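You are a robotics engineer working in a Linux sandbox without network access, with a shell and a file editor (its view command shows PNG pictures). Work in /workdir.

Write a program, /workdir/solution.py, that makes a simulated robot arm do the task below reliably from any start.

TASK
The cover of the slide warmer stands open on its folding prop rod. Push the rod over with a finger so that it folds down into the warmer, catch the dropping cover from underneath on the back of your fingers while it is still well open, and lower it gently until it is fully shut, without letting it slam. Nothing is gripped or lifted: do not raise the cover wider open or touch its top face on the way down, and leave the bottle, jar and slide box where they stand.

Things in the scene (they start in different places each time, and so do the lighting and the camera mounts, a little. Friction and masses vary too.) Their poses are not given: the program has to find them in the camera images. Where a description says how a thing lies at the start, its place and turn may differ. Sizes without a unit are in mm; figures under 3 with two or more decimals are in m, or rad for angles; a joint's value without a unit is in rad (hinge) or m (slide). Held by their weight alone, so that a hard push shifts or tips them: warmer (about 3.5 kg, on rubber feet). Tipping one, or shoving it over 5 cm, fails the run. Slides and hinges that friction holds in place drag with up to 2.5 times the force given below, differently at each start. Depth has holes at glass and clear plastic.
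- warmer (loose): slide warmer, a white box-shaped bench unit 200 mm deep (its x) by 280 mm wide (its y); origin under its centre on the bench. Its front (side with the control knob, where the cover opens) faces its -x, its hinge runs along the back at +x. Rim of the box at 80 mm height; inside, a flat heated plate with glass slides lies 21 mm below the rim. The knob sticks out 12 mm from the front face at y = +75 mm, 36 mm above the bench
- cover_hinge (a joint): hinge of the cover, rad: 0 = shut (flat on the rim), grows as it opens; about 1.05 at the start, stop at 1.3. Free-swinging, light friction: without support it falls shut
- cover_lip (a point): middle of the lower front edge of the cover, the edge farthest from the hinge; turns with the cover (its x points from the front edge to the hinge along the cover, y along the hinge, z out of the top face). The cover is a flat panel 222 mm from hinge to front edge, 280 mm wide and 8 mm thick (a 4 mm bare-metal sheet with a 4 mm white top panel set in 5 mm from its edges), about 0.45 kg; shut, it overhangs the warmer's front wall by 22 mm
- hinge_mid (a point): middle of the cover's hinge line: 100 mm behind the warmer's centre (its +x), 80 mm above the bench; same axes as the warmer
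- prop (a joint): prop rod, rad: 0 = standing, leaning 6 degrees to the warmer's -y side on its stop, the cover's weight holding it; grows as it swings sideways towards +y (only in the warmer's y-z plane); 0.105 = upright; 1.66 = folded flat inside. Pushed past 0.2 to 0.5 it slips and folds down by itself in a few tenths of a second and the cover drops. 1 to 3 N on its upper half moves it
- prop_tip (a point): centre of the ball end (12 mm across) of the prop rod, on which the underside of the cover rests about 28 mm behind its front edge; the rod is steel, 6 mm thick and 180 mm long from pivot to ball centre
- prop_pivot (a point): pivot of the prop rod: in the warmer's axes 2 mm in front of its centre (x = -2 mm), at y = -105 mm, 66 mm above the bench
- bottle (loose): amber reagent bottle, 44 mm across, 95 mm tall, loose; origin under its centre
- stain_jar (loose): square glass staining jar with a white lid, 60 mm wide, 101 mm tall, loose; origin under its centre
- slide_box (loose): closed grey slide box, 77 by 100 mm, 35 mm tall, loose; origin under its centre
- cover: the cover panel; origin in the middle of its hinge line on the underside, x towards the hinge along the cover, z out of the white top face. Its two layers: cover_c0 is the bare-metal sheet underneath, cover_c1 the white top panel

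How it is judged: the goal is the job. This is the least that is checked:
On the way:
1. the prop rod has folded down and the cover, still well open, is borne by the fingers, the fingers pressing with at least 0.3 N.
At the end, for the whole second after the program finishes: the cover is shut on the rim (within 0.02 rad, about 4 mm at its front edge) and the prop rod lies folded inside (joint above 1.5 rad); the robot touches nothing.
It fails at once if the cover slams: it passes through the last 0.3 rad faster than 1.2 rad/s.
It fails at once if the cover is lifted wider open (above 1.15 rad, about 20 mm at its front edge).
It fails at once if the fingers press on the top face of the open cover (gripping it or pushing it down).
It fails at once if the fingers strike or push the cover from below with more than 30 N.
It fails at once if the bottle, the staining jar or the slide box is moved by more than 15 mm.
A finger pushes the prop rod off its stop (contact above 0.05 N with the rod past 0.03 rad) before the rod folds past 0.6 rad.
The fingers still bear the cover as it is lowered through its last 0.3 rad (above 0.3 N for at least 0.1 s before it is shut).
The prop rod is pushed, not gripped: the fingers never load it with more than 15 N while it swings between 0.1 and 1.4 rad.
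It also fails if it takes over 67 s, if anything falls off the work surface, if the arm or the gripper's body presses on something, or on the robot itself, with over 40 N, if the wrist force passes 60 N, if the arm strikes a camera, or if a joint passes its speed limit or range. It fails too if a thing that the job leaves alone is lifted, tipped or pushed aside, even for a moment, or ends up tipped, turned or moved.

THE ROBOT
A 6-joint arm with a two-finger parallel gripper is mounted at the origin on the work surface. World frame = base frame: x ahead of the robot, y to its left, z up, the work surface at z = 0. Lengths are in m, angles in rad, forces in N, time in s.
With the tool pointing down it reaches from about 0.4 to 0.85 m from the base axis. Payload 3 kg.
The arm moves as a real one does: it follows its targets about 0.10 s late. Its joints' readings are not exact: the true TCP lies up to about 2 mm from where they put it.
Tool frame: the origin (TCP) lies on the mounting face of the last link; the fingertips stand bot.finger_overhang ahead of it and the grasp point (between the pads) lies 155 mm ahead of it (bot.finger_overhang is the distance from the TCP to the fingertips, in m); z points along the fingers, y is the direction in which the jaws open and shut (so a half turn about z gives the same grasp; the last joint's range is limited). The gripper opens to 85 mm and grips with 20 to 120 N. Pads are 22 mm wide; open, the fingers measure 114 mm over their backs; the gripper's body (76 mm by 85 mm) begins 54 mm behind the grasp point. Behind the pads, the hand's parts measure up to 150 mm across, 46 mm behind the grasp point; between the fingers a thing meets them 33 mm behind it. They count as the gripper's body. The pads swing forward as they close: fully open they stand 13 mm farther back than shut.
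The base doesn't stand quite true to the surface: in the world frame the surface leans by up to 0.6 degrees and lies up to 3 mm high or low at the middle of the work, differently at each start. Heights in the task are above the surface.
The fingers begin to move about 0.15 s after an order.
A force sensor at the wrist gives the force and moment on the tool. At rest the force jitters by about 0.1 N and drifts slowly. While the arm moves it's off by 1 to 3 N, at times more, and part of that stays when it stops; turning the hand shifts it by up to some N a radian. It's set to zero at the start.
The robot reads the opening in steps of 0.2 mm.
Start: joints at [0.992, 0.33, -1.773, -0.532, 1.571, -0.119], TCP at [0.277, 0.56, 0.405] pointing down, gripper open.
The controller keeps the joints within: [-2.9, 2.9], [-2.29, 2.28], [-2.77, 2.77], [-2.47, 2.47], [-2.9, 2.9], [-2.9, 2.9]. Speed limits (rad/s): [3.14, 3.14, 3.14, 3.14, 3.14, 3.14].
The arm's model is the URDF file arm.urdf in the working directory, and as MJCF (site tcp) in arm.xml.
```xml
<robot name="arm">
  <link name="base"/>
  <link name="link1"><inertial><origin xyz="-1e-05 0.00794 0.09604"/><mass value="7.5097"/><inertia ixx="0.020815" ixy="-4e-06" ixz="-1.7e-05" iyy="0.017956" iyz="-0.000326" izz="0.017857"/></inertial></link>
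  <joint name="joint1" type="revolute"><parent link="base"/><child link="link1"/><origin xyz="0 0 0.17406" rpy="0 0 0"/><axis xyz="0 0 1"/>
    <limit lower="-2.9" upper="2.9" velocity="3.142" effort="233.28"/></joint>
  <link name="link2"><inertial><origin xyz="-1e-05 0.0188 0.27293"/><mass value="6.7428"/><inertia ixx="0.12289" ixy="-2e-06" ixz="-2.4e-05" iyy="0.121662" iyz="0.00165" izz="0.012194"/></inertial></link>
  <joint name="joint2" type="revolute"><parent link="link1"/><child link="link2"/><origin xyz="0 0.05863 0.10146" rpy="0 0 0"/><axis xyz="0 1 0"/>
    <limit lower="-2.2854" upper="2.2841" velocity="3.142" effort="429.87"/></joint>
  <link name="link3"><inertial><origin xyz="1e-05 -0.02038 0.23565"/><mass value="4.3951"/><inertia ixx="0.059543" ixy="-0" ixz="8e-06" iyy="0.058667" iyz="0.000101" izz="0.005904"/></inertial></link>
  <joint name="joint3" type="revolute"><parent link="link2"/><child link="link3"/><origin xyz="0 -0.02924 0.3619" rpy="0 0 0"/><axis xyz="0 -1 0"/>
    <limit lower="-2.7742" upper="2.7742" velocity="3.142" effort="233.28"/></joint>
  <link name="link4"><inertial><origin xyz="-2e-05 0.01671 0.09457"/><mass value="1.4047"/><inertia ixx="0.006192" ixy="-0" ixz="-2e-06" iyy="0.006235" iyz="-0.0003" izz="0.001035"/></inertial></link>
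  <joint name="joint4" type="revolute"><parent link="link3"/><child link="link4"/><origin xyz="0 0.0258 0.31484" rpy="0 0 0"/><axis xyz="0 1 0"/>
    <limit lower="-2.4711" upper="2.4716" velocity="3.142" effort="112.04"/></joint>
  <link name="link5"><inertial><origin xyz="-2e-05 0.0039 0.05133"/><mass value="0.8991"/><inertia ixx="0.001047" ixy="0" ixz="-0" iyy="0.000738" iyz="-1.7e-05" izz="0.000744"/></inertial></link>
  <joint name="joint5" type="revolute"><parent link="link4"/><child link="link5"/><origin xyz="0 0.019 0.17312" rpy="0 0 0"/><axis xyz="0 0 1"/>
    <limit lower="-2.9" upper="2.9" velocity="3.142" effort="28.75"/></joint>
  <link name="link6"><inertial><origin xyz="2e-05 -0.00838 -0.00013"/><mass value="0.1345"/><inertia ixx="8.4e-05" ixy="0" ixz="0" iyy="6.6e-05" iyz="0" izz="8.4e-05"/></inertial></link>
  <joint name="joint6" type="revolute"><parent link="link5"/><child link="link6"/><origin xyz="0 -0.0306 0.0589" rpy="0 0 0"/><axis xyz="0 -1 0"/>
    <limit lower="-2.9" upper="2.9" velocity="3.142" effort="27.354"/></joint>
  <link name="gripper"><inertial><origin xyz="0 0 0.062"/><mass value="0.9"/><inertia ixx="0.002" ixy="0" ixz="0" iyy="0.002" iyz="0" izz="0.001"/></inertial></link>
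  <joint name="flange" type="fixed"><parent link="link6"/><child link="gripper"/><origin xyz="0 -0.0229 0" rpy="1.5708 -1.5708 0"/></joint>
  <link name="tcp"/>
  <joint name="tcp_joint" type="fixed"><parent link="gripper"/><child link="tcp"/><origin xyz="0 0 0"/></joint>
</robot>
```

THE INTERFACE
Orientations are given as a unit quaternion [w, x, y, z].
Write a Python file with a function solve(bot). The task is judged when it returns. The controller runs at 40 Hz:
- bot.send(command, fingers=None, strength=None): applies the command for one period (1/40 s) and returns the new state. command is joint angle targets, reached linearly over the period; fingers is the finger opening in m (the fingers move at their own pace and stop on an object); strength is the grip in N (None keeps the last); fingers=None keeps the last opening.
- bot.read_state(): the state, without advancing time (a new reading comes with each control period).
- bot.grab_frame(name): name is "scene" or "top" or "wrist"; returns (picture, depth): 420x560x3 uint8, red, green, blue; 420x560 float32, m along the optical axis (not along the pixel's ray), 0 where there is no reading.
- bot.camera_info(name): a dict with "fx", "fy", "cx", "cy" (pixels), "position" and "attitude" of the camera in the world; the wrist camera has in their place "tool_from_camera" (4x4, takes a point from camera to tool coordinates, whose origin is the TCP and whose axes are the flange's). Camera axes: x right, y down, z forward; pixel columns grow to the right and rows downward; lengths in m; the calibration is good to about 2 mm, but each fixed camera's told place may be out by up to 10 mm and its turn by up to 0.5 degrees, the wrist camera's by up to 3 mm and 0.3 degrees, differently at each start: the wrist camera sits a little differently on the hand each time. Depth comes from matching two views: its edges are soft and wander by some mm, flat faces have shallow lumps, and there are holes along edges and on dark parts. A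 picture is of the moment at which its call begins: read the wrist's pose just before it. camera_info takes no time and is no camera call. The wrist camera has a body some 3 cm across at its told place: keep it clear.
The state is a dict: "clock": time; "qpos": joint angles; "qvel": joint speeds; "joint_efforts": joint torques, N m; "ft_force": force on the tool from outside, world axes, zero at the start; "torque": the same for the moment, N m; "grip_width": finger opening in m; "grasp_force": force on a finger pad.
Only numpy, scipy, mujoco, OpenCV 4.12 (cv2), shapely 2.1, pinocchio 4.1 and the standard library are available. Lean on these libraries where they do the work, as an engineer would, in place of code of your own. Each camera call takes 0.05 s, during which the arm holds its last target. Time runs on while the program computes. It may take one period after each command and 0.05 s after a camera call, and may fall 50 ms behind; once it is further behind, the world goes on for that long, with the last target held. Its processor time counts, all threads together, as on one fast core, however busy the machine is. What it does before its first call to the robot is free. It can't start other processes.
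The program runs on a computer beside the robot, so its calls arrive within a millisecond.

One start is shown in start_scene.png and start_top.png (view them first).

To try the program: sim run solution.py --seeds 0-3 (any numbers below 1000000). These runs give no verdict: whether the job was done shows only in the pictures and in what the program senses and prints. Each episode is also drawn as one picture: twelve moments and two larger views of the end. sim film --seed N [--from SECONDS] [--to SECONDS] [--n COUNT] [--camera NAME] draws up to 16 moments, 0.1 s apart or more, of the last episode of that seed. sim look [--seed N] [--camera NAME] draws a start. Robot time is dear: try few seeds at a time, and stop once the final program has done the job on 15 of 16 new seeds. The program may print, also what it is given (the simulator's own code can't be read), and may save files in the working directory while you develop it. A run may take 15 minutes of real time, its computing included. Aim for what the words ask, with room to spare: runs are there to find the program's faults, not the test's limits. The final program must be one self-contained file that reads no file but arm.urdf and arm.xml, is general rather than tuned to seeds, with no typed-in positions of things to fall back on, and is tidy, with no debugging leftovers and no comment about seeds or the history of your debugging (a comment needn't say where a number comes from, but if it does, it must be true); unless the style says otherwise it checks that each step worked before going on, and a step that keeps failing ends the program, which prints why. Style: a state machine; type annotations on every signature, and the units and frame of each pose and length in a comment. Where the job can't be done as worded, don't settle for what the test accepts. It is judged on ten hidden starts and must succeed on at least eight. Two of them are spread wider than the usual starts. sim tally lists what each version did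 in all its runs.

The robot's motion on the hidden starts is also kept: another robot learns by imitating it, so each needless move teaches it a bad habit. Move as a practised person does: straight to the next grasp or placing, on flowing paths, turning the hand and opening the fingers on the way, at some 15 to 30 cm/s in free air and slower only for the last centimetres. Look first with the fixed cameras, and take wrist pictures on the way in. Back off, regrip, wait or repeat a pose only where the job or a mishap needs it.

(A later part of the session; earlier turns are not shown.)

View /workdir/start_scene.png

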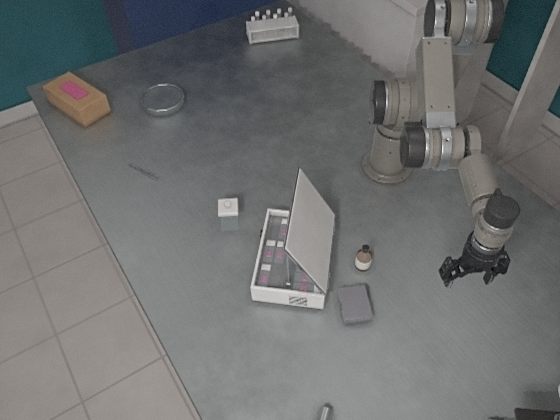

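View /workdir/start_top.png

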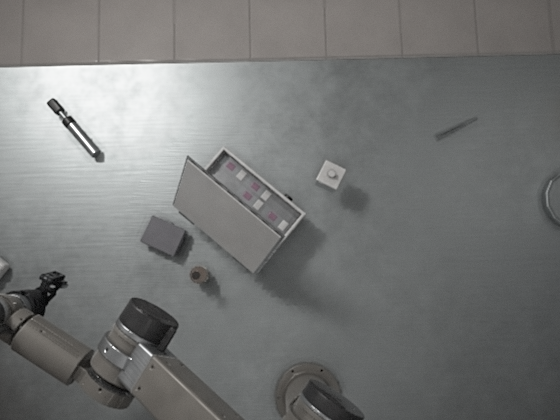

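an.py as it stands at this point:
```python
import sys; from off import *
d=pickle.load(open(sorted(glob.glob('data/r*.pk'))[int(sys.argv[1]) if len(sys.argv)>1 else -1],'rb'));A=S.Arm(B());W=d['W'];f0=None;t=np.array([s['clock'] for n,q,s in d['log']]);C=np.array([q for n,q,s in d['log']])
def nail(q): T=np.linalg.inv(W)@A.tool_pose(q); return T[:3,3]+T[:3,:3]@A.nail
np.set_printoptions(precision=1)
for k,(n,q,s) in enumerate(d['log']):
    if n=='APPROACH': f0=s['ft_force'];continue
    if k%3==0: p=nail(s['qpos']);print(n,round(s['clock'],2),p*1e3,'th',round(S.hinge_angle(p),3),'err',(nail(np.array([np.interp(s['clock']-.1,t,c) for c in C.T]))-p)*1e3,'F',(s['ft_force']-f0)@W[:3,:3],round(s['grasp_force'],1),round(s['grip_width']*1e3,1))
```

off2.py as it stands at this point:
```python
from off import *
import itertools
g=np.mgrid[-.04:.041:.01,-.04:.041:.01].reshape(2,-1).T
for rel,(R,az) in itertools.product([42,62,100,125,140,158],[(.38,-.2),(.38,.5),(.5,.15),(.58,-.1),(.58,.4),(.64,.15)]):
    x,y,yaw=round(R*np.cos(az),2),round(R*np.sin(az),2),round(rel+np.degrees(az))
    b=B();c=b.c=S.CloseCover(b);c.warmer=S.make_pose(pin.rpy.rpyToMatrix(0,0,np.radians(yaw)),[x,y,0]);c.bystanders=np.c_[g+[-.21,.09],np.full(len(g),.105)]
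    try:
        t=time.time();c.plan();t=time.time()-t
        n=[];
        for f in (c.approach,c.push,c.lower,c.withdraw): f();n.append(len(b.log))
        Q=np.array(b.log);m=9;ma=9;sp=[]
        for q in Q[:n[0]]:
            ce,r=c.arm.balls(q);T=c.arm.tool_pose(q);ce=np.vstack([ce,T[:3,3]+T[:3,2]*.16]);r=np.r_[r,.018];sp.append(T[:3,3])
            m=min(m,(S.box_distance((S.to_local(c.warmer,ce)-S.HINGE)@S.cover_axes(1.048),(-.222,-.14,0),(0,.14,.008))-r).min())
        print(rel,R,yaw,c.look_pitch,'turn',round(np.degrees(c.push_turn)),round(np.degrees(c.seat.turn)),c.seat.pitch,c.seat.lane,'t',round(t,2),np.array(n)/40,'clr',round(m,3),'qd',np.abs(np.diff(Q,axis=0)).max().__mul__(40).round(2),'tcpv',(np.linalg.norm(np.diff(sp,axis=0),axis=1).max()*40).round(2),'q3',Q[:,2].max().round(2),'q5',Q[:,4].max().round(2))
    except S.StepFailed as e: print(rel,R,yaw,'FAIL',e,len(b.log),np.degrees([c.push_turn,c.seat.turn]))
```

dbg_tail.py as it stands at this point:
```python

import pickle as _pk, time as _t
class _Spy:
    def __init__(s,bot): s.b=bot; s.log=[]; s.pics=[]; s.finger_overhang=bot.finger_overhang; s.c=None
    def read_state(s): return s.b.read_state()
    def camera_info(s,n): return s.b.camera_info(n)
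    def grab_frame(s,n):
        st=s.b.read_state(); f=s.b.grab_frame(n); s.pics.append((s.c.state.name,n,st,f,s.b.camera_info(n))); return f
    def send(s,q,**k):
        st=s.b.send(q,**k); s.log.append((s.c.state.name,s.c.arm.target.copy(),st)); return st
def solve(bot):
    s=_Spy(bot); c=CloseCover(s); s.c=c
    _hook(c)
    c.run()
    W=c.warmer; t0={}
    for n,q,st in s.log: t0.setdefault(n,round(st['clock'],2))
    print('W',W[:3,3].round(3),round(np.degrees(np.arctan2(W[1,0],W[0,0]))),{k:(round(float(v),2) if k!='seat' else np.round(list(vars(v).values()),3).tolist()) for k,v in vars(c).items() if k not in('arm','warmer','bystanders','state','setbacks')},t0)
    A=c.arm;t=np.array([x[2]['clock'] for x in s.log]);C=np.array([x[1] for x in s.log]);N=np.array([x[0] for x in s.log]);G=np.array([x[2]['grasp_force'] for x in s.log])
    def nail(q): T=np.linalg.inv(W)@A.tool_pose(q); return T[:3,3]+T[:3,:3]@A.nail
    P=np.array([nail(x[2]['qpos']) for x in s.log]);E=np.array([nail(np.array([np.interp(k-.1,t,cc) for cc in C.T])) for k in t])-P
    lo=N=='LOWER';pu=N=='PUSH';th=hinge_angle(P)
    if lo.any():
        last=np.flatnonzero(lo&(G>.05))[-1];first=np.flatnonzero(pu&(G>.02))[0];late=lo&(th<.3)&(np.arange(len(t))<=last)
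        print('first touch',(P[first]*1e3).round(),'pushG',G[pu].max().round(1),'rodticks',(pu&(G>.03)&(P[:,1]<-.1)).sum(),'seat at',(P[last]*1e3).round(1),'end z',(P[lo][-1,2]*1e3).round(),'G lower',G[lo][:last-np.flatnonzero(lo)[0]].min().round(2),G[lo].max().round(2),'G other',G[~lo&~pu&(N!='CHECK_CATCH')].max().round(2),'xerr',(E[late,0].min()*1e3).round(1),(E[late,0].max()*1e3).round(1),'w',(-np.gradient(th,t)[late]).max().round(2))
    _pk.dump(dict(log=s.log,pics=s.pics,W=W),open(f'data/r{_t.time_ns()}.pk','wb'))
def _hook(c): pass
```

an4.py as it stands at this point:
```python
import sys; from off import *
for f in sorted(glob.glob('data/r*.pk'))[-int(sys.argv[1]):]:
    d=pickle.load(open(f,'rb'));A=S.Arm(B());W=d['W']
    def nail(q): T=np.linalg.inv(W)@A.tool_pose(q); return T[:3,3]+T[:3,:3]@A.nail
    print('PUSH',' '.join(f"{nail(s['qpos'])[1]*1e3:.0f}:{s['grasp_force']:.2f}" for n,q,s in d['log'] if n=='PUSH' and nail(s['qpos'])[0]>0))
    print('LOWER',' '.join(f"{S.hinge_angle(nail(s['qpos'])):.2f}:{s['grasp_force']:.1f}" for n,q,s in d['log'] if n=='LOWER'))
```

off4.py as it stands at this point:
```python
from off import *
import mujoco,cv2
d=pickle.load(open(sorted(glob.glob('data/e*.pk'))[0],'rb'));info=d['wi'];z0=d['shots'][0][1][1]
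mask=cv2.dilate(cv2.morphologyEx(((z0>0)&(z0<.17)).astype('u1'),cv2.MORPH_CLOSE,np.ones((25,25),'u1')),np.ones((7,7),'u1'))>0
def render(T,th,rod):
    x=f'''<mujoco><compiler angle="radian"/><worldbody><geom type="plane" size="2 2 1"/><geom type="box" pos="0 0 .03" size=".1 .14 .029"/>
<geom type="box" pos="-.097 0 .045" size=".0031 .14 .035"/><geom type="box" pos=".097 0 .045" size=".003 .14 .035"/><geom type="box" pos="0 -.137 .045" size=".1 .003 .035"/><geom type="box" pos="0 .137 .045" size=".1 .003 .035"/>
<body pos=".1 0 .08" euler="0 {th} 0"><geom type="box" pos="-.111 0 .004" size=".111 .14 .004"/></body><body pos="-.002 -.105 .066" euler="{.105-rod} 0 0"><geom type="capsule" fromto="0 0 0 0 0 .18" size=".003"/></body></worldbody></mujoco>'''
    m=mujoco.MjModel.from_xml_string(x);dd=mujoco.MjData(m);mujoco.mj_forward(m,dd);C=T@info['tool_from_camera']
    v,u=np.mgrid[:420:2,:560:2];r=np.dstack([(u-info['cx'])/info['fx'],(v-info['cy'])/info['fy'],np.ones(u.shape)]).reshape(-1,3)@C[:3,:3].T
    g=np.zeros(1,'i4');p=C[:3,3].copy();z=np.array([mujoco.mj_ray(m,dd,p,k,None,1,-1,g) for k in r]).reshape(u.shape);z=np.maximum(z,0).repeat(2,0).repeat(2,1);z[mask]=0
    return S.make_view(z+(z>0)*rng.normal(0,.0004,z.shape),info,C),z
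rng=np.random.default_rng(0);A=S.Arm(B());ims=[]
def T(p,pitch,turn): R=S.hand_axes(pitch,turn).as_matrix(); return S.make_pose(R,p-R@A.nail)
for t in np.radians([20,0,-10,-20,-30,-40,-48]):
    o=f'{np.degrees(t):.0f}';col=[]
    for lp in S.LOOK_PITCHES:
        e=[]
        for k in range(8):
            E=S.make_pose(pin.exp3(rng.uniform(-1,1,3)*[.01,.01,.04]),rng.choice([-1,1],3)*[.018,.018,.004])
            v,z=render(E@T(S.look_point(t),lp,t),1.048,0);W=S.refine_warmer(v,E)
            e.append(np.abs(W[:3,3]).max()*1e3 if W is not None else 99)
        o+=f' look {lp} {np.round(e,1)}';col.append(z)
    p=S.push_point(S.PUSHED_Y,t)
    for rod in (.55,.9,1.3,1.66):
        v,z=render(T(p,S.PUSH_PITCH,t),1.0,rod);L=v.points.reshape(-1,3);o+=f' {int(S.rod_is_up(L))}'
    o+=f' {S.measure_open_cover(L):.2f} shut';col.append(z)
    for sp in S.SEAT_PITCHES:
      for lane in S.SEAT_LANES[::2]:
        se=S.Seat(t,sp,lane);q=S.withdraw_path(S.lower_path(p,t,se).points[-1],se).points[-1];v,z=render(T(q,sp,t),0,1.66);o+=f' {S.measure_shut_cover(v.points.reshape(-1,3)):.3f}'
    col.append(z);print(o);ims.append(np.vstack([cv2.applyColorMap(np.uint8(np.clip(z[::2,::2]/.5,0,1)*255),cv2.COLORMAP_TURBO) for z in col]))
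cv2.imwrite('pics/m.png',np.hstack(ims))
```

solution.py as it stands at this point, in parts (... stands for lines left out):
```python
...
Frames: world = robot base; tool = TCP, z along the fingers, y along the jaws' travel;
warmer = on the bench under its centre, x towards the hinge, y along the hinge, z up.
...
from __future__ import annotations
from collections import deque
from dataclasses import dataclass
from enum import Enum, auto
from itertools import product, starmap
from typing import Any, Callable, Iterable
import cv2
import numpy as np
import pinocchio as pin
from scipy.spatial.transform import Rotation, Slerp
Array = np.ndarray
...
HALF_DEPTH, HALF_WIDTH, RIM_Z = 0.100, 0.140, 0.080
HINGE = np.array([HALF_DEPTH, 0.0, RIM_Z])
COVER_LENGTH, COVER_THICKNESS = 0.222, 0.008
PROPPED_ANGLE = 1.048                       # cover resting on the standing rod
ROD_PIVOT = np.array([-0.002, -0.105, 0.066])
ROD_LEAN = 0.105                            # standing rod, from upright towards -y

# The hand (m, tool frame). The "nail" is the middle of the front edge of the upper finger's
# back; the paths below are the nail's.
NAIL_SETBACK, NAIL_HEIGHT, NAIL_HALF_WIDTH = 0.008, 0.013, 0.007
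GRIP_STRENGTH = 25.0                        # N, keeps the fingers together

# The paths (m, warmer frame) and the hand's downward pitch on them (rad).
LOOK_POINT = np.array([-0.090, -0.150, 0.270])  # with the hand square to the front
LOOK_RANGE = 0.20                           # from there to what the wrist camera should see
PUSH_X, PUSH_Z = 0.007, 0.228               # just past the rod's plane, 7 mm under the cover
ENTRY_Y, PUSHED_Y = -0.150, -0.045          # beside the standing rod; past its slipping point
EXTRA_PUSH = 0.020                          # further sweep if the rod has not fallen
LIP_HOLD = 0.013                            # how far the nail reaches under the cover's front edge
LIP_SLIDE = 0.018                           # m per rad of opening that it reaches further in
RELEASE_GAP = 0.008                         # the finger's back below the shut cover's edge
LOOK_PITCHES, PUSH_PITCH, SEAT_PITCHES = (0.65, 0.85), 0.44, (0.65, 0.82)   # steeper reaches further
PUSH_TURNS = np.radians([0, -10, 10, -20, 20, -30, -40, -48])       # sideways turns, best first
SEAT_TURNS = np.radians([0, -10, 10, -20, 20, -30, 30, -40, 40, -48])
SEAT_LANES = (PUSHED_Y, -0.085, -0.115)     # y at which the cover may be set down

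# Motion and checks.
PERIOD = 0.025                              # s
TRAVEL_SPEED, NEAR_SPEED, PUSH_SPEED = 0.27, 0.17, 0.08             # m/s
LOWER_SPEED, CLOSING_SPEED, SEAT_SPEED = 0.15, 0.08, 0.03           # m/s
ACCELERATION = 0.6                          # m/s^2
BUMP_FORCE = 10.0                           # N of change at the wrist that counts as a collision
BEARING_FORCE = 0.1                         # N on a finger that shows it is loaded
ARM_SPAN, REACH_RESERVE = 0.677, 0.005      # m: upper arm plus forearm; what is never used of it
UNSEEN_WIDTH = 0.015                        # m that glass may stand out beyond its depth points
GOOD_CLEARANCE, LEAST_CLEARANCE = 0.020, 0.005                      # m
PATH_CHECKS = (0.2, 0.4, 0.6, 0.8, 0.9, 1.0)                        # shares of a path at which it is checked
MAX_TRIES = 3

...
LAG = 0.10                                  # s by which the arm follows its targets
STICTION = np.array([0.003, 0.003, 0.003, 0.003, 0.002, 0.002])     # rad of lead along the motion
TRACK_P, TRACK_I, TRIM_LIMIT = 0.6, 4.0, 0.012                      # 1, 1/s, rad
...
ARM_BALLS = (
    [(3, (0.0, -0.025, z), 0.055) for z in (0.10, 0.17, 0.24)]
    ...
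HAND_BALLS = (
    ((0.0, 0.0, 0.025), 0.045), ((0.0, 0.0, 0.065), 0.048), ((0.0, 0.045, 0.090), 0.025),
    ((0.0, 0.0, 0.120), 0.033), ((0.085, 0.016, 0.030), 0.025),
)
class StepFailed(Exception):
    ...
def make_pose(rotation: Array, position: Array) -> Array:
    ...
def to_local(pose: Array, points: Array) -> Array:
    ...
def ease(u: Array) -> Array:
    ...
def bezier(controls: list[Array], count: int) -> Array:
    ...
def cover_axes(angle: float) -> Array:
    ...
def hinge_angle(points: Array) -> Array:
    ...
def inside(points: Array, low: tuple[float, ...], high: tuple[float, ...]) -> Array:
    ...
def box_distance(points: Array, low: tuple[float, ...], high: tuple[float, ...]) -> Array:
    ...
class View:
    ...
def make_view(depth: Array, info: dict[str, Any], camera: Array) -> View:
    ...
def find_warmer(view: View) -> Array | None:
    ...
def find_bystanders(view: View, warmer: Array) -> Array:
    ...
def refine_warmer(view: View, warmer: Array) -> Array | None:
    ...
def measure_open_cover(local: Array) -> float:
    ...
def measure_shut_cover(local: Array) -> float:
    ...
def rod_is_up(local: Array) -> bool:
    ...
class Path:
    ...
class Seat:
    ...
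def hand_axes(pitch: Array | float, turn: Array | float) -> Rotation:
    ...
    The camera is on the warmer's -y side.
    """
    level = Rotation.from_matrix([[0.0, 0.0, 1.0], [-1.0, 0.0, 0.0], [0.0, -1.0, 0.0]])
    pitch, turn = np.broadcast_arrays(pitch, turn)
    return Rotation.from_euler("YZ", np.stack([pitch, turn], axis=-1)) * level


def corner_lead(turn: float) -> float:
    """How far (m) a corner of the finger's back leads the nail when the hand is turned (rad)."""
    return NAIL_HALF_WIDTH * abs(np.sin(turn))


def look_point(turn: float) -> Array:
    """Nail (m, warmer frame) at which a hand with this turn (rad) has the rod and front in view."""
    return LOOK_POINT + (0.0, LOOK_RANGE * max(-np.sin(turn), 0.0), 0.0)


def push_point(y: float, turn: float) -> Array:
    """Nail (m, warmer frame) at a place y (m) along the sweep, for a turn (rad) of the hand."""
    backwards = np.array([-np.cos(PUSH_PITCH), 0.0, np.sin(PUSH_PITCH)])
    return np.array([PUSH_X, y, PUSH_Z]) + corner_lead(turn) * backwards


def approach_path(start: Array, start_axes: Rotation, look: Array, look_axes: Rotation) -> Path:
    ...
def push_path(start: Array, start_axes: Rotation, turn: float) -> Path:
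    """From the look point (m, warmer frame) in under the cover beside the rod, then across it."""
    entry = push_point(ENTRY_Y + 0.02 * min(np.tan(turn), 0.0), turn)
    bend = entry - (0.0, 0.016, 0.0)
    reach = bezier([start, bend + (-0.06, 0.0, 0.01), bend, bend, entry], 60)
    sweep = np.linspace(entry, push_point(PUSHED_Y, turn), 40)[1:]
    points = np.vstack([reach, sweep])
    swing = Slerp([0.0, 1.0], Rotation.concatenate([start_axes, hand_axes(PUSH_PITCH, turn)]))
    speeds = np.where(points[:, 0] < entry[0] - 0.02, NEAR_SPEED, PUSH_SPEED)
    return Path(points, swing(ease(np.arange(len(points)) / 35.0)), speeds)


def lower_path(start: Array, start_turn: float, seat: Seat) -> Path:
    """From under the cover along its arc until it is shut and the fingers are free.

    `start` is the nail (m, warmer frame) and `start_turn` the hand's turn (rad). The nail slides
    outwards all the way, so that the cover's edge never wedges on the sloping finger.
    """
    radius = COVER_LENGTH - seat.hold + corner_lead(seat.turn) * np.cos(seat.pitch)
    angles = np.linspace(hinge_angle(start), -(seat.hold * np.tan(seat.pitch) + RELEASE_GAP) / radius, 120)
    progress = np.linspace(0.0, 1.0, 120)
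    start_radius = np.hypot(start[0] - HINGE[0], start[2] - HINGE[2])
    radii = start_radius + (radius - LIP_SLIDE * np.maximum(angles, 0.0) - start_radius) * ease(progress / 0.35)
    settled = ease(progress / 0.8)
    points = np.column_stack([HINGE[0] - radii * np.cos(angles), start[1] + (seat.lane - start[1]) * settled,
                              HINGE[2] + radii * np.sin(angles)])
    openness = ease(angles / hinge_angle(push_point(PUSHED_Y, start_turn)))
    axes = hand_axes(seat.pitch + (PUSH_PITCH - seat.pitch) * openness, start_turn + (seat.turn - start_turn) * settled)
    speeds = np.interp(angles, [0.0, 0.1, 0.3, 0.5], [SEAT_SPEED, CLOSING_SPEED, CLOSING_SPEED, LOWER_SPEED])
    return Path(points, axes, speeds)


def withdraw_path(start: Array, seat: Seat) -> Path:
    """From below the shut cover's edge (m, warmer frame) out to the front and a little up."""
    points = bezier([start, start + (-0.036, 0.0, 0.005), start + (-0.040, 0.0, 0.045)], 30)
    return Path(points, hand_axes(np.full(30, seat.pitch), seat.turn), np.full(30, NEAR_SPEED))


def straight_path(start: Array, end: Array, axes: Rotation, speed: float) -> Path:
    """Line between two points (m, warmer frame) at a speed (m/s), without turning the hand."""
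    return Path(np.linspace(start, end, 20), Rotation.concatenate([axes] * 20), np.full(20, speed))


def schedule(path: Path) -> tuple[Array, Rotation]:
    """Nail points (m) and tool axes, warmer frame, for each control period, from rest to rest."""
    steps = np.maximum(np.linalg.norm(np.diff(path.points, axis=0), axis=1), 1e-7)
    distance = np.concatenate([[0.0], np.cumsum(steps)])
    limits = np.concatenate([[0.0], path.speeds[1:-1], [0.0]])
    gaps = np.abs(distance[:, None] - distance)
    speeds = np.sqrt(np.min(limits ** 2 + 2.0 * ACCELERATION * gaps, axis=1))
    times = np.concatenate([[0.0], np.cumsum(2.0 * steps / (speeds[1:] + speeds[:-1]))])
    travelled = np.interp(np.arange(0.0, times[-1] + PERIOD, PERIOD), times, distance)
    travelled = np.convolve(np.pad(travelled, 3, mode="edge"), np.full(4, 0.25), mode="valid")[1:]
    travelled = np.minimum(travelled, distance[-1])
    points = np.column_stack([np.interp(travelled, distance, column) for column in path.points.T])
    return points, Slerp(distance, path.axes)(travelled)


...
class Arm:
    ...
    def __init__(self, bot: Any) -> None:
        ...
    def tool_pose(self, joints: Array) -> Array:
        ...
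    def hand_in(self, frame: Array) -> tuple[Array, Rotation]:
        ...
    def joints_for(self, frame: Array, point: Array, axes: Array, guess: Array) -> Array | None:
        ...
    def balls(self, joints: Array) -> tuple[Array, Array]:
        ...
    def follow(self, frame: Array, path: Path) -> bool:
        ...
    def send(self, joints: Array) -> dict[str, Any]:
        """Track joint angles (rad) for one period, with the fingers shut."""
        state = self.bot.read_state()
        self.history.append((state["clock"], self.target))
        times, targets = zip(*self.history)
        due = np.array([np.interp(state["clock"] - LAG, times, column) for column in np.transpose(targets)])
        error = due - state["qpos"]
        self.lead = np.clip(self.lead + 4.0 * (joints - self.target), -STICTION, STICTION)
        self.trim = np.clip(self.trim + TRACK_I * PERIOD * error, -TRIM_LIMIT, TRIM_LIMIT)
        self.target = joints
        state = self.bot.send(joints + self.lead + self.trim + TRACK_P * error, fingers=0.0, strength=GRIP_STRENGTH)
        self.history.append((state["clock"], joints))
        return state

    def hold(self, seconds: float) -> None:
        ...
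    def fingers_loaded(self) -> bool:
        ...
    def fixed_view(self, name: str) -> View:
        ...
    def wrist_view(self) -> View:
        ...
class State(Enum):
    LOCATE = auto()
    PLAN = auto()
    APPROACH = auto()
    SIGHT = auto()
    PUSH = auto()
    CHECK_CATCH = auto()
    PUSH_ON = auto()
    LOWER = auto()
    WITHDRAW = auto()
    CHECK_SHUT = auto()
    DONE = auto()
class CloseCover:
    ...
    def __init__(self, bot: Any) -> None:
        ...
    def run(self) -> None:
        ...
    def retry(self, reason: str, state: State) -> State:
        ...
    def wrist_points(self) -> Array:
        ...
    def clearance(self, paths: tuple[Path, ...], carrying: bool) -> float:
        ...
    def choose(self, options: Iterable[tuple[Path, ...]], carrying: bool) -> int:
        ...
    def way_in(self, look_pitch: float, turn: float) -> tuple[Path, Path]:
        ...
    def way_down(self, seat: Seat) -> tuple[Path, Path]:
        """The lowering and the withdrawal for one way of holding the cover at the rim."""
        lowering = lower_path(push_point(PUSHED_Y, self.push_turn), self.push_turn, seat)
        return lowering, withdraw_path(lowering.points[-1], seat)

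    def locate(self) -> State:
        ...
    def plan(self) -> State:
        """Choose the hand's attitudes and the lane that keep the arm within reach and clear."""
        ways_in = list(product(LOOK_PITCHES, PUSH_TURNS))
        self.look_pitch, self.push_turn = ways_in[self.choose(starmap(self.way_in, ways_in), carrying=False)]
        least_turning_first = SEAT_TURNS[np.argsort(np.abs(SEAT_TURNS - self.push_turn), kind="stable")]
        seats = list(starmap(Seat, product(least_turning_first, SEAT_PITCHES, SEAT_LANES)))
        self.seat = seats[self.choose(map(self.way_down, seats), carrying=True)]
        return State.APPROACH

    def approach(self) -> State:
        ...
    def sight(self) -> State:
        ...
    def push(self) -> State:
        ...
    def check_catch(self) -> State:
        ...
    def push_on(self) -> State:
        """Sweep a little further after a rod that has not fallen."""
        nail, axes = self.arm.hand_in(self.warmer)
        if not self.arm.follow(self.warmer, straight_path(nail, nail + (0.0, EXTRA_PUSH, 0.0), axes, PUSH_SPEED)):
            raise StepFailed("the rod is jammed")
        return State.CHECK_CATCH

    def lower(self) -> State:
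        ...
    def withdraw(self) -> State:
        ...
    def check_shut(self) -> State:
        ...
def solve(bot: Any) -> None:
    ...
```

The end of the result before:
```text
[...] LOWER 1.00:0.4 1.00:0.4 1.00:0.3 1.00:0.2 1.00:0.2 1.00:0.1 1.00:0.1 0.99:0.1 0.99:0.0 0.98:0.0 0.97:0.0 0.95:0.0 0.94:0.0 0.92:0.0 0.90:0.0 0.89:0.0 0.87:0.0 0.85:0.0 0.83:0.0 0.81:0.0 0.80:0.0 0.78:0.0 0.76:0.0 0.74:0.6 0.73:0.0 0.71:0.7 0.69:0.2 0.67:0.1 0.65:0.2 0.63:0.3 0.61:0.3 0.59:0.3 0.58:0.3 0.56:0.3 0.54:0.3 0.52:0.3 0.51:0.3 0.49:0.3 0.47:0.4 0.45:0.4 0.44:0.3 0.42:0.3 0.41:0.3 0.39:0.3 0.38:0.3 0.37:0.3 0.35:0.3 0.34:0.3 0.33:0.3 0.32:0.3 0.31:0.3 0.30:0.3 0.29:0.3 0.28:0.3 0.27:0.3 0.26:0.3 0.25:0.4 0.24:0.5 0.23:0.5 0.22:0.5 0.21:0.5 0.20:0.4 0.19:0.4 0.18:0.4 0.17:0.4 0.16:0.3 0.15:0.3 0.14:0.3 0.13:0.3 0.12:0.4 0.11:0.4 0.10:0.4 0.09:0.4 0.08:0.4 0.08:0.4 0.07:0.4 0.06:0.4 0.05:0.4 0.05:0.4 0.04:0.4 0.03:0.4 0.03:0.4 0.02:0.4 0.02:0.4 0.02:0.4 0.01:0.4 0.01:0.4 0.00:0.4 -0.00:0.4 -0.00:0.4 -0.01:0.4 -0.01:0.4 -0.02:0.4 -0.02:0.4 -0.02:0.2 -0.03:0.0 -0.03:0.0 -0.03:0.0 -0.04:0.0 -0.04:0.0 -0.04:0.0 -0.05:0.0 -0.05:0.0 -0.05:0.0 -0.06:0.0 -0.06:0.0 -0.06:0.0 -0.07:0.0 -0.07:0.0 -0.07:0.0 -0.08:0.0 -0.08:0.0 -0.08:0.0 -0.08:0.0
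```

```bash
cd /workdir; sed -i "s/if k not in('arm',/if k not in('plan','arm',/" dbg_tail.py; sed -i 's/-int(sys.argv\[1\]):/-int(sys.argv[1]):/' an4.py
(sed 's/fingers=0.0,/fingers=0.004,/; s/> 0.005:/> 0.01:/; s/= 0.008, 0.013, 0.007/= 0.008, 0.015, 0.007/; s/^LIP_SLIDE = 0.018/LIP_SLIDE = 0.010/; s/^BEARING_FORCE = 0.1/BEARING_FORCE = -1/' solution.py; cat dbg_tail.py) > dbg2.py; sim run dbg2.py --seeds 0; python3 an4.py 1; python3 an.py | awk 'NR%3==0'
```

```text
seed 0: ran (11.92 s)
  peaks (forces smoothed over 0.04 s; joint_speed as a share of its limit): {'wrist_N': 4.72, 'joint_speed': 0.21}
  printed:
    Rod folded; cover caught at 1.00 rad
    CHECK_SHUT: the cover is not shut and free of the fingers (0.002 rad); trying again
    CHECK_SHUT: the cover is not shut and free of the fingers (0.002 rad); trying again
    Stopped in CHECK_SHUT: the cover is not shut and free of the fingers (0.002 rad)
    W [ 0.438 -0.047  0.003] 86 {'look_pitch': 0.65, 'push_turn': 0.0, 'seat': [0.0, 0.65, -0.045, 0.013]} {'APPROACH': 0.07, 'PUSH': 3.77, 'LOWER': 6.3, 'WITHDRAW': 9.15, 'CHECK_SHUT': 9.95}
    first touch [   6. -136.  229.] pushG 0.7 rodticks 17 seat at [-108.6  -44.7   71.5] end z 63.0 G lower 0.35 1.86 G other 0.0 xerr -0.8 0.2 w 0.41
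seed 0 drawn, picture: /workdir/pics/film_21_0.png
1 run
PUSH -162:0.00 -161:0.00 -159:0.00 -158:0.00 -156:0.00 -155:0.00 -153:0.00 -151:0.00 -149:0.00 -147:0.00 -145:0.00 -143:0.00 -140:0.00 -138:0.00 -136:0.24 -134:0.19 -132:0.19 -130:0.19 -128:0.18 -126:0.17 -124:0.17 -122:0.16 -120:0.16 -118:0.16 -116:0.12 -114:0.08 -112:0.05 -110:0.05 -108:0.04 -106:0.04 -104:0.03 -102:0.03 -101:0.03 -98:0.03 -96:0.02 -94:0.01 -92:0.00 -90:0.00 -88:0.00 -86:0.00 -84:0.00 -82:0.00 -80:0.00 -78:0.00 -76:0.00 -74:0.00 -72:0.08 -70:0.68 -68:0.57 -66:0.53 -64:0.52 -62:0.53 -60:0.52 -58:0.51 -56:0.51 -54:0.47 -52:0.47 -51:0.47 -49:0.47 -48:0.47 -47:0.47
LOWER 1.00:0.5 1.00:0.5 1.00:0.5 1.00:0.5 1.00:0.4 1.00:0.4 0.99:0.4 0.99:0.4 0.98:0.3 0.97:0.4 0.96:0.4 0.95:0.4 0.93:0.4 0.92:0.4 0.90:0.4 0.88:0.4 0.87:0.4 0.85:0.4 0.83:0.5 0.81:0.5 0.79:0.5 0.78:0.5 0.76:0.5 0.74:0.5 0.73:0.5 0.71:0.5 0.69:0.5 0.67:0.5 0.66:0.6 0.64:0.6 0.62:0.5 0.60:0.6 0.59:0.6 0.57:0.6 0.55:0.6 0.53:0.6 0.51:0.6 0.49:0.6 0.48:0.6 0.46:0.6 0.44:0.6 0.43:0.6 0.41:0.6 0.40:0.6 0.38:0.6 0.37:0.6 0.36:0.6 0.35:0.6 0.33:0.6 0.32:0.6 0.31:0.6 0.30:0.6 0.29:0.6 0.28:0.6 0.27:0.6 0.26:0.6 0.25:0.6 0.24:0.6 0.23:0.6 0.22:0.6 0.21:0.6 0.20:0.6 0.19:0.6 0.18:0.6 0.17:0.6 0.17:0.6 0.16:0.7 0.15:1.0 0.14:1.2 0.13:1.3 0.11:1.3 0.10:1.3 0.10:1.3 0.09:1.4 0.08:1.6 0.07:1.7 0.06:1.7 0.05:1.7 0.05:1.8 0.04:1.8 0.03:1.9 0.03:1.9 0.02:1.8 0.02:1.8 0.01:1.8 0.01:1.7 0.00:1.7 -0.00:1.7 -0.01:1.6 -0.01:1.6 -0.01:1.6 -0.02:1.6 -0.02:1.5 -0.02:1.5 -0.03:1.5 -0.03:1.4 -0.03:1.4 -0.04:1.3 -0.04:1.2 -0.04:1.1 -0.05:0.1 -0.05:0.0 -0.05:0.0 -0.06:0.0 -0.06:0.0 -0.07:0.0 -0.07:0.0 -0.07:0.0 -0.08:0.0 -0.08:0.0 -0.08:0.0 -0.08:0.0 -0.09:0.0 -0.09:0.0
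PUSH 3.95 [ -83.4 -156.8  262.3] th 0.783 err [0.7 0.2 2.2] F [-0.1  0.1  0.5] 0.0 4.0
PUSH 4.17 [ -62.6 -160.7  250.2] th 0.808 err [-1.8  0.   1.1] F [-0.8  0.2  0.5] 0.0 4.0
PUSH 4.4 [ -28.7 -162.9  233.9] th 0.874 err [-1.  -1.3  2.1] F [ 1.   1.1 -0.1] 0.0 4.0
PUSH 4.62 [  -6.3 -164.8  230.2] th 0.955 err [-0.5  0.9 -1.1] F [-1.  -2.6  2.4] 0.0 4.0
PUSH 4.85 [   6.  -154.7  226.3] th 1.0 err [ 0.   0.2 -0.1] F [-0.7 -0.6  0.2] 0.0 4.0
PUSH 5.08 [   5.4 -136.2  227.3] th 1.0 err [ 0.7 -0.2 -1.1] F [-0.1 -1.1  0.1] 0.2 4.0
PUSH 5.3 [   4.9 -118.2  227. ] th 0.997 err [ 1.2 -0.3 -0.8] F [-0.  -1.   0.4] 0.2 4.0
PUSH 5.53 [   5.1 -100.5  226.7] th 0.997 err [ 1.   0.1 -0.5] F [-0.3 -0.6  1.3] 0.0 4.0
PUSH 5.75 [  6.  -81.8 226.3] th 1.0 err [ 0.2 -0.6 -0.1] F [-0.3 -0.5  0.9] 0.0 4.0
PUSH 5.97 [  6.1 -64.  226.2] th 1.0 err [ 0.1 -0.4 -0. ] F [-1.1 -1.6  0.5] 0.5 4.0
PUSH 6.2 [  6.2 -48.1 226.2] th 1.0 err [-0.1  0.4 -0. ] F [-0.6 -0.7  0.3] 0.5 4.0
LOWER 6.47 [  4.7 -44.2 225.1] th 0.99 err [ 0.1 -0.8  0.2] F [0.5 0.7 0.6] 0.4 4.0
LOWER 6.7 [-17.2 -45.7 217.9] th 0.867 err [0.5 0.7 0.1] F [ 0.2 -1.7  0.2] 0.4 4.0
LOWER 6.92 [-49.4 -45.4 208.1] th 0.709 err [0.2 0.4 0.7] F [0.3 1.  0.7] 0.5 4.0
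LOWER 7.15 [-74.6 -46.4 187. ] th 0.55 err [ 1.1  1.4 -0.8] F [ 0.2 -1.7  1.1] 0.6 4.0
LOWER 7.38 [-89.6 -45.4 159.7] th 0.398 err [ 0.3  0.4 -0.3] F [ 0.6 -1.  -1.2] 0.6 4.0
LOWER 7.6 [-98.2 -45.2 139.3] th 0.291 err [ 0.2  0.2 -0.1] F [ 0.7 -0.3 -1.6] 0.6 4.0
LOWER 7.83 [-103.5  -45.1  122. ] th 0.204 err [ 0.1  0.1 -0. ] F [ 1.  -0.5 -1.4] 0.6 4.0
LOWER 8.05 [-107.   -44.7  103.9] th 0.115 err [-0.3 -0.3  0.6] F [-2.2 -2.2 -1.2] 1.3 4.0
LOWER 8.28 [-108.7  -44.2   88.1] th 0.039 err [-0.8 -0.8  0.7] F [-4.  -1.7 -0.9] 1.8 4.0
LOWER 8.5 [-109.4  -44.3   78.7] th -0.006 err [-0.8 -0.7  0.6] F [-2.9  0.5 -1. ] 1.6 4.0
LOWER 8.72 [-109.7  -44.5   72. ] th -0.038 err [-0.4 -0.5  0.4] F [-1.7  2.1 -0.8] 1.3 4.0
LOWER 8.95 [-109.9  -44.8   65.5] th -0.069 err [ 0.1 -0.2  0.1] F [-0.2  0.7  0.4] 0.0 4.0
WITHDRAW 9.18 [-108.3  -45.5   61.1] th -0.091 err [-1.1  0.5 -0.3] F [ 0.3 -0.4  0.6] 0.0 4.0
WITHDRAW 9.4 [-114.7  -45.8   62.3] th -0.082 err [-0.6  0.8 -0.6] F [0.7 0.6 1.2] 0.0 4.0
WITHDRAW 9.62 [-139.3  -44.8   77.5] th -0.011 err [-1.6 -0.2  1.3] F [ 0.1 -1.6  0.5] 0.0 4.0
WITHDRAW 9.85 [-149.5  -45.   102.6] th 0.09 err [0.4 0.  0.3] F [ 0.3 -0.   1.2] 0.0 4.0
CHECK_SHUT 10.12 [-150.9  -45.2  107.6] th 0.11 err [ 1.5  0.2 -2.1] F [ 0.4 -0.   0.2] 0.0 4.0
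CHECK_SHUT 10.45 [-150.9  -45.2  107.7] th 0.11 err [ 1.5  0.2 -2.1] F [ 0.3 -0.1  0.3] 0.0 4.0
```

```bash
cd /workdir; python3 - <<'E'
s=open('solution.py').read()
def R(a,b):
    global s
    assert s.count(a)==1,a
    s=s.replace(a,b)
R("= 0.008, 0.013, 0.007","= 0.008, 0.012, 0.007")
R("PUSH_X, PUSH_Z = 0.007, 0.228               # just past the rod's plane, 7 mm under the cover","PUSH_X, PUSH_Z = 0.003, 0.237               # just past the rod's plane, 6 mm under the cover")
R("-0.150, -0.045          #","-0.150, -0.040          #")
R("EXTRA_PUSH = 0.020                          # further sweep if the rod has not fallen","EXTRA_PUSH = 0.025                          # further sweep if the rod has not fallen\nCATCH_SLIDE = 0.016                         # out along the cover, to keep its edge off the knuckle")
R("LIP_SLIDE = 0.018                           # m per rad of opening that it reaches further in","LIP_SLIDE = 0.005                           # m per rad that the edge slides down the finger")
R("[0, -10, 10, -20, 20, -30, -40, -48]","[0, -10, 10, -20, -30, 20, -40, -48]")
R("[0, -10, 10, -20, 20, -30, 30, -40, 40, -48])","[0, -10, 10, -20, 20, -30, 30, -40, 40])\nEASY_TURN = np.radians(20)                  # beyond it the knuckle comes near the cover's edge")
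a=s.index("def corner_lead");b=s.index("def look_point")
s=s[:a]+s[b:]
R('''    return np.array([PUSH_X, y, PUSH_Z]) + corner_lead(turn) * backwards
''','''    return np.array([PUSH_X, y, PUSH_Z]) - NAIL_HALF_WIDTH * np.sin(turn) * backwards


def catch_point(y: float, turn: float) -> Array:
    """Nail (m, warmer frame) bearing the cover after a sweep to y (m) with a turn (rad)."""
    point = push_point(y, turn)
    return point - CATCH_SLIDE * cover_axes(float(hinge_angle(point)))[:, 0]


def sweep_points(start: Array, y: float, turn: float) -> Array:
    """Nail points (m, warmer frame) from the start across the rod's plane to y (m) and out to the catch."""
    curve = bezier([push_point(y - 0.015, turn), push_point(y, turn), catch_point(y, turn)], 15)
    return np.vstack([np.linspace(start, curve[0], 30, endpoint=False), curve])
''')
R('''    sweep = np.linspace(entry, push_point(PUSHED_Y, turn), 40)[1:]
    points = np.vstack([reach, sweep])''','''    points = np.vstack([reach[:-1], sweep_points(entry, PUSHED_Y, turn)])''')
a=s.index("    radius = COVER_LENGTH - seat.hold");b=s.index("    speeds = np.interp(angles")
s=s[:a]+'''    progress = np.linspace(0.0, 1.0, 120)
    settled = ease(progress / 0.8)
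    last_angle = -(seat.hold * np.tan(seat.pitch) + RELEASE_GAP) / (COVER_LENGTH - seat.hold)
    angles = np.linspace(hinge_angle(start), last_angle, 120)
    opening = np.maximum(angles, 0.0)
    pitches = seat.pitch + (PUSH_PITCH - seat.pitch) * ease(opening / hinge_angle(catch_point(PUSHED_Y, start_turn)))
    turns = start_turn + (seat.turn - start_turn) * settled
    # Distance along the finger from the nail to the cover's edge; when turned, a corner leads the nail.
    along = seat.hold / np.cos(seat.pitch) + LIP_SLIDE * opening - NAIL_HALF_WIDTH * np.abs(np.sin(turns))
    radii = COVER_LENGTH - along * np.cos(np.maximum(pitches - opening, 0.0))
    radii += (np.hypot(start[0] - HINGE[0], start[2] - HINGE[2]) - radii[0]) * (1.0 - ease(progress / 0.2))
    points = np.column_stack([HINGE[0] - radii * np.cos(angles), start[1] + (seat.lane - start[1]) * settled,
                              HINGE[2] + radii * np.sin(angles)])
'''+s[b:]
R("return Path(points, axes, speeds)","return Path(points, hand_axes(pitches, turns), speeds)")
a=s.index("def straight_path");b=s.index("def schedule")
s=s[:a]+'''def push_on_path(start: Array, turn: float) -> Path:
    """From the catch (m, warmer frame) a little further across the rod's plane."""
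    points = sweep_points(start, start[1] + EXTRA_PUSH, turn)
    return Path(points, hand_axes(np.full(len(points), PUSH_PITCH), turn), np.full(len(points), PUSH_SPEED))


'''+s[b:]
R('''        nail, axes = self.arm.hand_in(self.warmer)
        if not self.arm.follow(self.warmer, straight_path(nail, nail + (0.0, EXTRA_PUSH, 0.0), axes, PUSH_SPEED)):''','''        if not self.arm.follow(self.warmer, push_on_path(self.arm.hand_in(self.warmer)[0], self.push_turn)):''')
R("lower_path(push_point(PUSHED_Y","lower_path(catch_point(PUSHED_Y")
R('''        least_turning_first = SEAT_TURNS[np.argsort(np.abs(SEAT_TURNS - self.push_turn), kind="stable")]
''','''        liked = np.clip(self.push_turn, -EASY_TURN, EASY_TURN)
        turns = SEAT_TURNS[np.argsort(np.abs(SEAT_TURNS - liked).round(3), kind="stable")]
''')
R("product(least_turning_first,","product(turns,")
open('solution.py','w').write(s)
E
OMP_NUM_THREADS=1 python3 off2.py | cut -c1-130; sed -i 's/p=S.push_point/p=S.catch_point/' off4.py; OMP_NUM_THREADS=1 python3 off4.py | cut -c90-
cat solution.py dbg_tail.py > dbg.py; sim run dbg.py --seeds 31; python3 an4.py 1
(cat solution.py dbg_tail.py; cat <<'E'
def _hook(c):
    p=c.plan
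    def plan():
        r=p(); c.look_pitch=.85; c.push_turn=np.radians(-40); c.seat=Seat(np.radians(-40),.82,-.115); return r
    c.plan=plan
E
) > dbg2.py; sim run dbg2.py --seeds 9; python3 an4.py 1
```

```text
42 0.38 31 0.65 turn 10 10 0.65 -0.085 t 0.03 [ 3.825  6.525  9.45  10.2  ] clr 0.064 qd 1.3 tcpv 0.32 q3 -1.77 q5 2.68
42 0.38 71 0.65 turn 10 10 0.65 -0.085 t 0.02 [2.85  5.55  8.475 9.225] clr 0.063 qd 1.34 tcpv 0.35 q3 -1.77 q5 2.68
42 0.5 51 0.65 turn 0 0 0.65 -0.085 t 0.01 [3.45  6.125 9.025 9.775] clr 0.064 qd 1.55 tcpv 0.32 q3 -1.77 q5 2.68
42 0.58 36 0.65 turn 10 10 0.65 -0.04 t 0.02 [ 3.975  6.675  9.55  10.3  ] clr 0.065 qd 1.25 tcpv 0.32 q3 -1.75 q5 2.71
42 0.58 65 0.65 turn 10 10 0.65 -0.04 t 0.02 [3.05  5.75  8.625 9.375] clr 0.061 qd 1.1 tcpv 0.32 q3 -1.76 q5 2.71
42 0.64 51 0.65 turn 10 10 0.65 -0.04 t 0.02 [3.6   6.3   9.175 9.925] clr 0.059 qd 1.2 tcpv 0.32 q3 -1.62 q5 2.7
62 0.38 51 0.65 turn 0 0 0.65 -0.04 t 0.01 [ 3.825  6.5    9.35  10.1  ] clr 0.06 qd 1.11 tcpv 0.32 q3 -1.77 q5 2.66
62 0.38 91 0.65 turn 0 0 0.65 -0.04 t 0.01 [2.775 5.45  8.3   9.05 ] clr 0.062 qd 1.14 tcpv 0.36 q3 -1.77 q5 2.66
62 0.5 71 0.65 turn 0 0 0.65 -0.04 t 0.01 [3.425 6.1   8.95  9.7  ] clr 0.061 qd 0.99 tcpv 0.32 q3 -1.72 q5 2.69
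62 0.58 56 0.65 turn 0 0 0.65 -0.04 t 0.01 [ 4.     6.675  9.525 10.275] clr 0.063 qd 0.98 tcpv 0.31 q3 -1.53 q5 2.7
62 0.58 85 0.65 turn 0 0 0.65 -0.04 t 0.01 [3.025 5.7   8.55  9.3  ] clr 0.064 qd 0.84 tcpv 0.33 q3 -1.55 q5 2.7
62 0.64 71 0.65 turn 0 0 0.65 -0.04 t 0.01 [3.625 6.3   9.15  9.9  ] clr 0.064 qd 0.93 tcpv 0.31 q3 -1.36 q5 2.7
100 0.38 89 0.65 turn 0 0 0.65 -0.04 t 0.01 [3.675 6.35  9.2   9.95 ] clr 0.053 qd 0.73 tcpv 0.34 q3 -1.35 q5 2.41
100 0.38 129 0.65 turn 0 0 0.65 -0.04 t 0.01 [2.475 5.15  8.    8.75 ] clr 0.066 qd 0.77 tcpv 0.38 q3 -1.38 q5 2.42
100 0.5 109 0.65 turn 0 0 0.65 -0.04 t 0.01 [3.25  5.925 8.775 9.525] clr 0.057 qd 0.87 tcpv 0.35 q3 -0.9 q5 2.46
100 0.58 94 0.65 turn -10 -10 0.65 -0.085 t 0.02 [ 3.85   6.65   9.575 10.325] clr 0.054 qd 0.78 tcpv 0.32 q3 -0.95 q5 2.61
100 0.58 123 0.65 turn -10 -10 0.65 -0.085 t 0.02 [2.825 5.625 8.55  9.3  ] clr 0.061 qd 0.72 tcpv 0.36 q3 -0.99 q5 2.62
100 0.64 109 0.65 turn -10 -10 0.65 -0.085 t 0.02 [3.45  6.25  9.175 9.925] clr 0.056 qd 0.99 tcpv 0.33 q3 -0.59 q5 2.63
125 0.38 114 0.65 turn 0 0 0.65 -0.04 t 0.01 [3.475 6.15  9.    9.75 ] clr 0.055 qd 0.81 tcpv 0.35 q3 -1.04 q5 2.2
125 0.38 154 0.65 turn 0 0 0.65 -0.04 t 0.01 [2.225 4.9   7.75  8.5  ] clr 0.074 qd 1.03 tcpv 0.39 q3 -1.07 q5 2.21
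125 0.5 134 0.65 turn -10 -10 0.65 -0.085 t 0.02 [3.05  5.85  8.775 9.525] clr 0.058 qd 1.02 tcpv 0.36 q3 -0.73 q5 2.37
125 0.58 119 0.65 turn -20 -20 0.65 -0.085 t 0.03 [ 3.7    6.675  9.6   10.35 ] clr 0.052 qd 1.09 tcpv 0.34 q3 -0.51 q5 2.54
125 0.58 148 0.65 turn -20 -20 0.65 -0.085 t 0.02 [2.675 5.65  8.575 9.325] clr 0.062 qd 1.05 tcpv 0.38 q3 -0.58 q5 2.54
125 0.64 134 0.65 turn -30 -20 0.82 -0.085 t 0.04 [ 3.3   6.5   9.55 10.3 ] clr 0.055 qd 0.92 tcpv 0.35 q3 -0.62 q5 2.68
140 0.38 129 0.65 turn 0 0 0.65 -0.04 t 0.01 [3.325 6.    8.85  9.6  ] clr 0.063 qd 0.9 tcpv 0.36 q3 -0.91 q5 2.07
140 0.38 169 0.65 turn 0 0 0.65 -0.04 t 0.01 [2.075 4.75  7.6   8.35 ] clr 0.074 qd 1.22 tcpv 0.39 q3 -0.94 q5 2.08
140 0.5 149 0.65 turn -20 -20 0.65 -0.085 t 0.03 [2.975 5.95  8.875 9.625] clr 0.06 qd 1.02 tcpv 0.37 q3 -0.78 q5 2.36
140 0.58 134 0.65 turn -40 -20 0.82 -0.085 t 0.05 [ 3.675  7.1   10.15  10.9  ] clr 0.053 qd 1.05 tcpv 0.35 q3 -0.56 q5 2.68
140 0.58 163 0.65 turn -30 -20 0.82 -0.085 t 0.04 [2.625 5.825 8.875 9.625] clr 0.063 qd 1.23 tcpv 0.39 q3 -0.55 q5 2.54
140 0.64 149 0.65 turn -40 -40 0.82 -0.115 t 0.18 [ 3.275  6.7    9.85  10.6  ] clr 0.056 qd 1.24 tcpv 0.36 q3 -0.56 q5 2.69
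158 0.38 147 0.65 turn 0 0 0.65 -0.04 t 0.01 [3.125 5.8   8.65  9.4  ] clr 0.074 qd 0.91 tcpv 0.35 q3 -0.86 q5 1.9
158 0.38 187 0.65 turn 0 0 0.65 -0.04 t 0.01 [1.925 4.6   7.45  8.2  ] clr 0.074 qd 1.47 tcpv 0.37 q3 -0.88 q5 1.91
158 0.5 167 0.65 turn -30 -20 0.82 -0.085 t 0.04 [2.925 6.125 9.175 9.925] clr 0.063 qd 1.22 tcpv 0.37 q3 -0.69 q5 2.32
158 0.58 152 0.85 turn -48 -40 0.82 -0.115 t 0.21 [ 3.65   7.275 10.425 11.175] clr 0.057 qd 1.14 tcpv 0.35 q3 -0.52 q5 2.61
158 0.58 181 0.85 turn -48 -40 0.82 -0.115 t 0.21 [ 2.65   6.275  9.425 10.175] clr 0.065 qd 1.12 tcpv 0.39 q3 -0.59 q5 2.62
158 0.64 167 FAIL no way to the cover is within reach and clear of the other things 1 [0. 0.]
] 1 1 1 0 1.00 shut -0.001 -0.000 -0.000 -0.000
 1 1 1 0 1.00 shut -0.001 -0.000 -0.000 -0.000
1] 1 1 1 0 1.00 shut -0.001 -0.000 -0.000 -0.000
1] 1 1 1 0 1.00 shut -0.001 -0.000 -0.000 -0.000
 ] 1 1 1 0 1.00 shut -0.001 -0.000 -0.000 -0.000
4] 1 1 1 0 1.00 shut -0.000 -0.000 -0.000 -0.000
4] 1 1 1 0 1.00 shut -0.000 0.000 -0.000 -0.000
seed 31: ran (11.6 s)
  peaks (forces smoothed over 0.04 s; joint_speed as a share of its limit): {'wrist_N': 2.34, 'joint_speed': 0.24}
  printed:
    Rod folded; cover caught at 1.01 rad
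    Cover shut (0.001 rad)
    W [0.584 0.06  0.001] 132 {'look_pitch': 0.65, 'push_turn': -0.52, 'seat': [-0.349, 0.65, -0.04, 0.013]} {'APPROACH': 0.07, 'PUSH': 3.42, 'LOWER': 6.65, 'WITHDRAW': 9.53}
    first touch [  -1. -134.  239.] pushG 0.9 rodticks 14 seat at [-111.8  -39.    74.9] end z 63.0 G lower 0.04 0.85 G other 0.0 xerr -2.3 0.9 w 0.43
seed 31 drawn, picture: /workdir/pics/film_22_31.png
1 run
PUSH -166:0.00 -165:0.00 -163:0.00 -160:0.00 -158:0.00 -156:0.00
LOWER 1.01:0.6 1.01:0.3 1.01:0.1 1.00:0.2 1.00:0.1 1.00:0.1 1.00:0.1 0.99:0.1 0.99:0.1 0.98:0.1 0.97:0.0 0.96:0.1 0.95:0.0 0.93:0.1 0.92:0.1 0.90:0.1 0.89:0.1 0.87:0.1 0.85:0.1 0.83:0.1 0.81:0.2 0.80:0.2 0.78:0.2 0.76:0.1 0.74:0.2 0.72:0.2 0.70:0.2 0.69:0.2 0.67:0.2 0.65:0.3 0.63:0.3 0.61:0.3 0.59:0.3 0.58:0.3 0.56:0.3 0.54:0.3 0.52:0.3 0.50:0.3 0.48:0.3 0.47:0.3 0.45:0.3 0.44:0.3 0.42:0.3 0.41:0.3 0.39:0.3 0.38:0.4 0.37:0.5 0.35:0.5 0.34:0.5 0.33:0.6 0.32:0.5 0.31:0.5 0.30:0.4 0.29:0.4 0.28:0.4 0.28:0.4 0.27:0.4 0.26:0.7 0.24:0.8 0.23:0.8 0.22:0.8 0.21:0.8 0.20:0.8 0.19:0.8 0.18:0.8 0.17:0.7 0.16:0.7 0.15:0.7 0.14:0.7 0.14:0.7 0.13:0.7 0.12:0.6 0.11:0.3 0.10:0.3 0.09:0.4 0.08:0.4 0.07:0.4 0.06:0.4 0.06:0.4 0.05:0.4 0.04:0.4 0.04:0.4 0.03:0.4 0.03:0.4 0.02:0.4 0.02:0.4 0.01:0.4 0.01:0.4 0.00:0.4 0.00:0.4 -0.00:0.4 -0.01:0.4 -0.01:0.4 -0.01:0.4 -0.02:0.4 -0.02:0.4 -0.02:0.1 -0.03:0.0 -0.03:0.0 -0.03:0.0 -0.04:0.0 -0.04:0.0 -0.04:0.0 -0.05:0.0 -0.05:0.0 -0.06:0.0 -0.06:0.0 -0.06:0.0 -0.07:0.0 -0.07:0.0 -0.07:0.0 -0.08:0.0 -0.08:0.0 -0.08:0.0 -0.08:0.0
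seed 9: ran (12.4 s, 0.1 s of it while the program computed)
  peaks (forces smoothed over 0.04 s; joint_speed as a share of its limit): {'wrist_N': 11.34, 'joint_speed': 0.31}
  printed:
    Rod folded; cover caught at 1.01 rad
    LOWER: the fingertips met the rim; trying again
    Cover shut (-0.001 rad)
    W [ 0.502  0.111 -0.002] 146 {'look_pitch': 0.85, 'push_turn': -0.7, 'seat': [-0.698, 0.82, -0.115, 0.009]} {'APPROACH': 0.07, 'PUSH': 3.1, 'LOWER': 6.55, 'WITHDRAW': 10.22}
    first touch [  -2. -139.  239.] pushG 0.8 rodticks 21 seat at [-116.7 -115.4   75.4] end z 62.0 G lower 0.28 4.81 G other 0.0 xerr -1.6 0.7 w 0.38
seed 9 drawn, picture: /workdir/pics/film_23_9.png
1 run
PUSH -172:0.00 -170:0.00
LOWER 1.00:0.5 1.00:0.4 1.00:0.4 1.00:0.4 1.00:0.4 1.00:0.4 0.99:0.4 0.99:0.4 0.99:0.4 0.98:0.4 0.97:0.3 0.96:0.3 0.95:0.3 0.93:0.3 0.92:0.4 0.90:0.3 0.88:0.4 0.87:0.4 0.85:0.4 0.83:0.4 0.81:0.5 0.79:0.5 0.78:0.5 0.76:0.5 0.75:0.5 0.73:0.5 0.71:0.5 0.70:0.5 0.68:0.6 0.67:0.6 0.65:0.6 0.64:0.6 0.62:0.6 0.60:0.6 0.59:0.6 0.57:0.6 0.56:0.6 0.54:0.6 0.53:0.6 0.51:0.6 0.50:0.7 0.48:0.7 0.47:0.7 0.45:0.7 0.44:0.7 0.43:0.7 0.41:0.7 0.40:0.7 0.39:0.7 0.38:0.8 0.37:0.8 0.36:0.8 0.34:0.8 0.33:0.8 0.32:0.8 0.31:0.8 0.31:0.8 0.30:0.8 0.29:0.8 0.28:0.8 0.27:0.8 0.26:0.8 0.25:0.8 0.24:0.9 0.23:0.9 0.22:0.9 0.21:0.9 0.20:0.9 0.20:0.9 0.19:0.9 0.18:0.9 0.17:0.9 0.16:0.9 0.15:0.8 0.14:0.8 0.13:0.7 0.12:0.7 0.11:0.8 0.10:1.0 0.09:1.6 0.08:2.3 0.07:2.8 0.07:3.2 0.06:3.1 0.05:3.1 0.04:3.3 0.04:3.6 0.03:3.8 0.03:4.0 0.02:4.2 0.02:3.8 0.01:4.0 0.01:4.5 0.00:4.1 -0.00:4.3 -0.01:4.5 -0.01:4.5 -0.01:4.8 -0.01:3.9 -0.01:3.7 -0.01:3.9 -0.01:3.2 -0.00:3.3 -0.00:3.7 0.00:3.9 0.01:3.8 0.01:3.5 0.02:3.1 0.02:2.8 0.02:2.7 0.02:2.6 0.02:2.5 0.02:2.6 0.02:1.7 0.02:0.6 0.03:0.6 0.03:0.6 0.03:0.6 0.03:0.6 0.02:0.6 0.02:0.6 0.01:0.6 0.01:0.9 0.00:1.2 -0.00:0.8 -0.01:0.7 -0.01:0.6 -0.01:0.6 -0.02:0.6 -0.02:0.6 -0.02:0.6 -0.02:0.0 -0.03:0.0 -0.03:0.0 -0.03:0.0 -0.04:0.0 -0.04:0.0 -0.05:0.0 -0.05:0.0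 -0.05:0.0 -0.06:0.0 -0.06:0.0 -0.06:0.0 -0.07:0.0 -0.08:0.0 -0.08:0.0 -0.08:0.0
```

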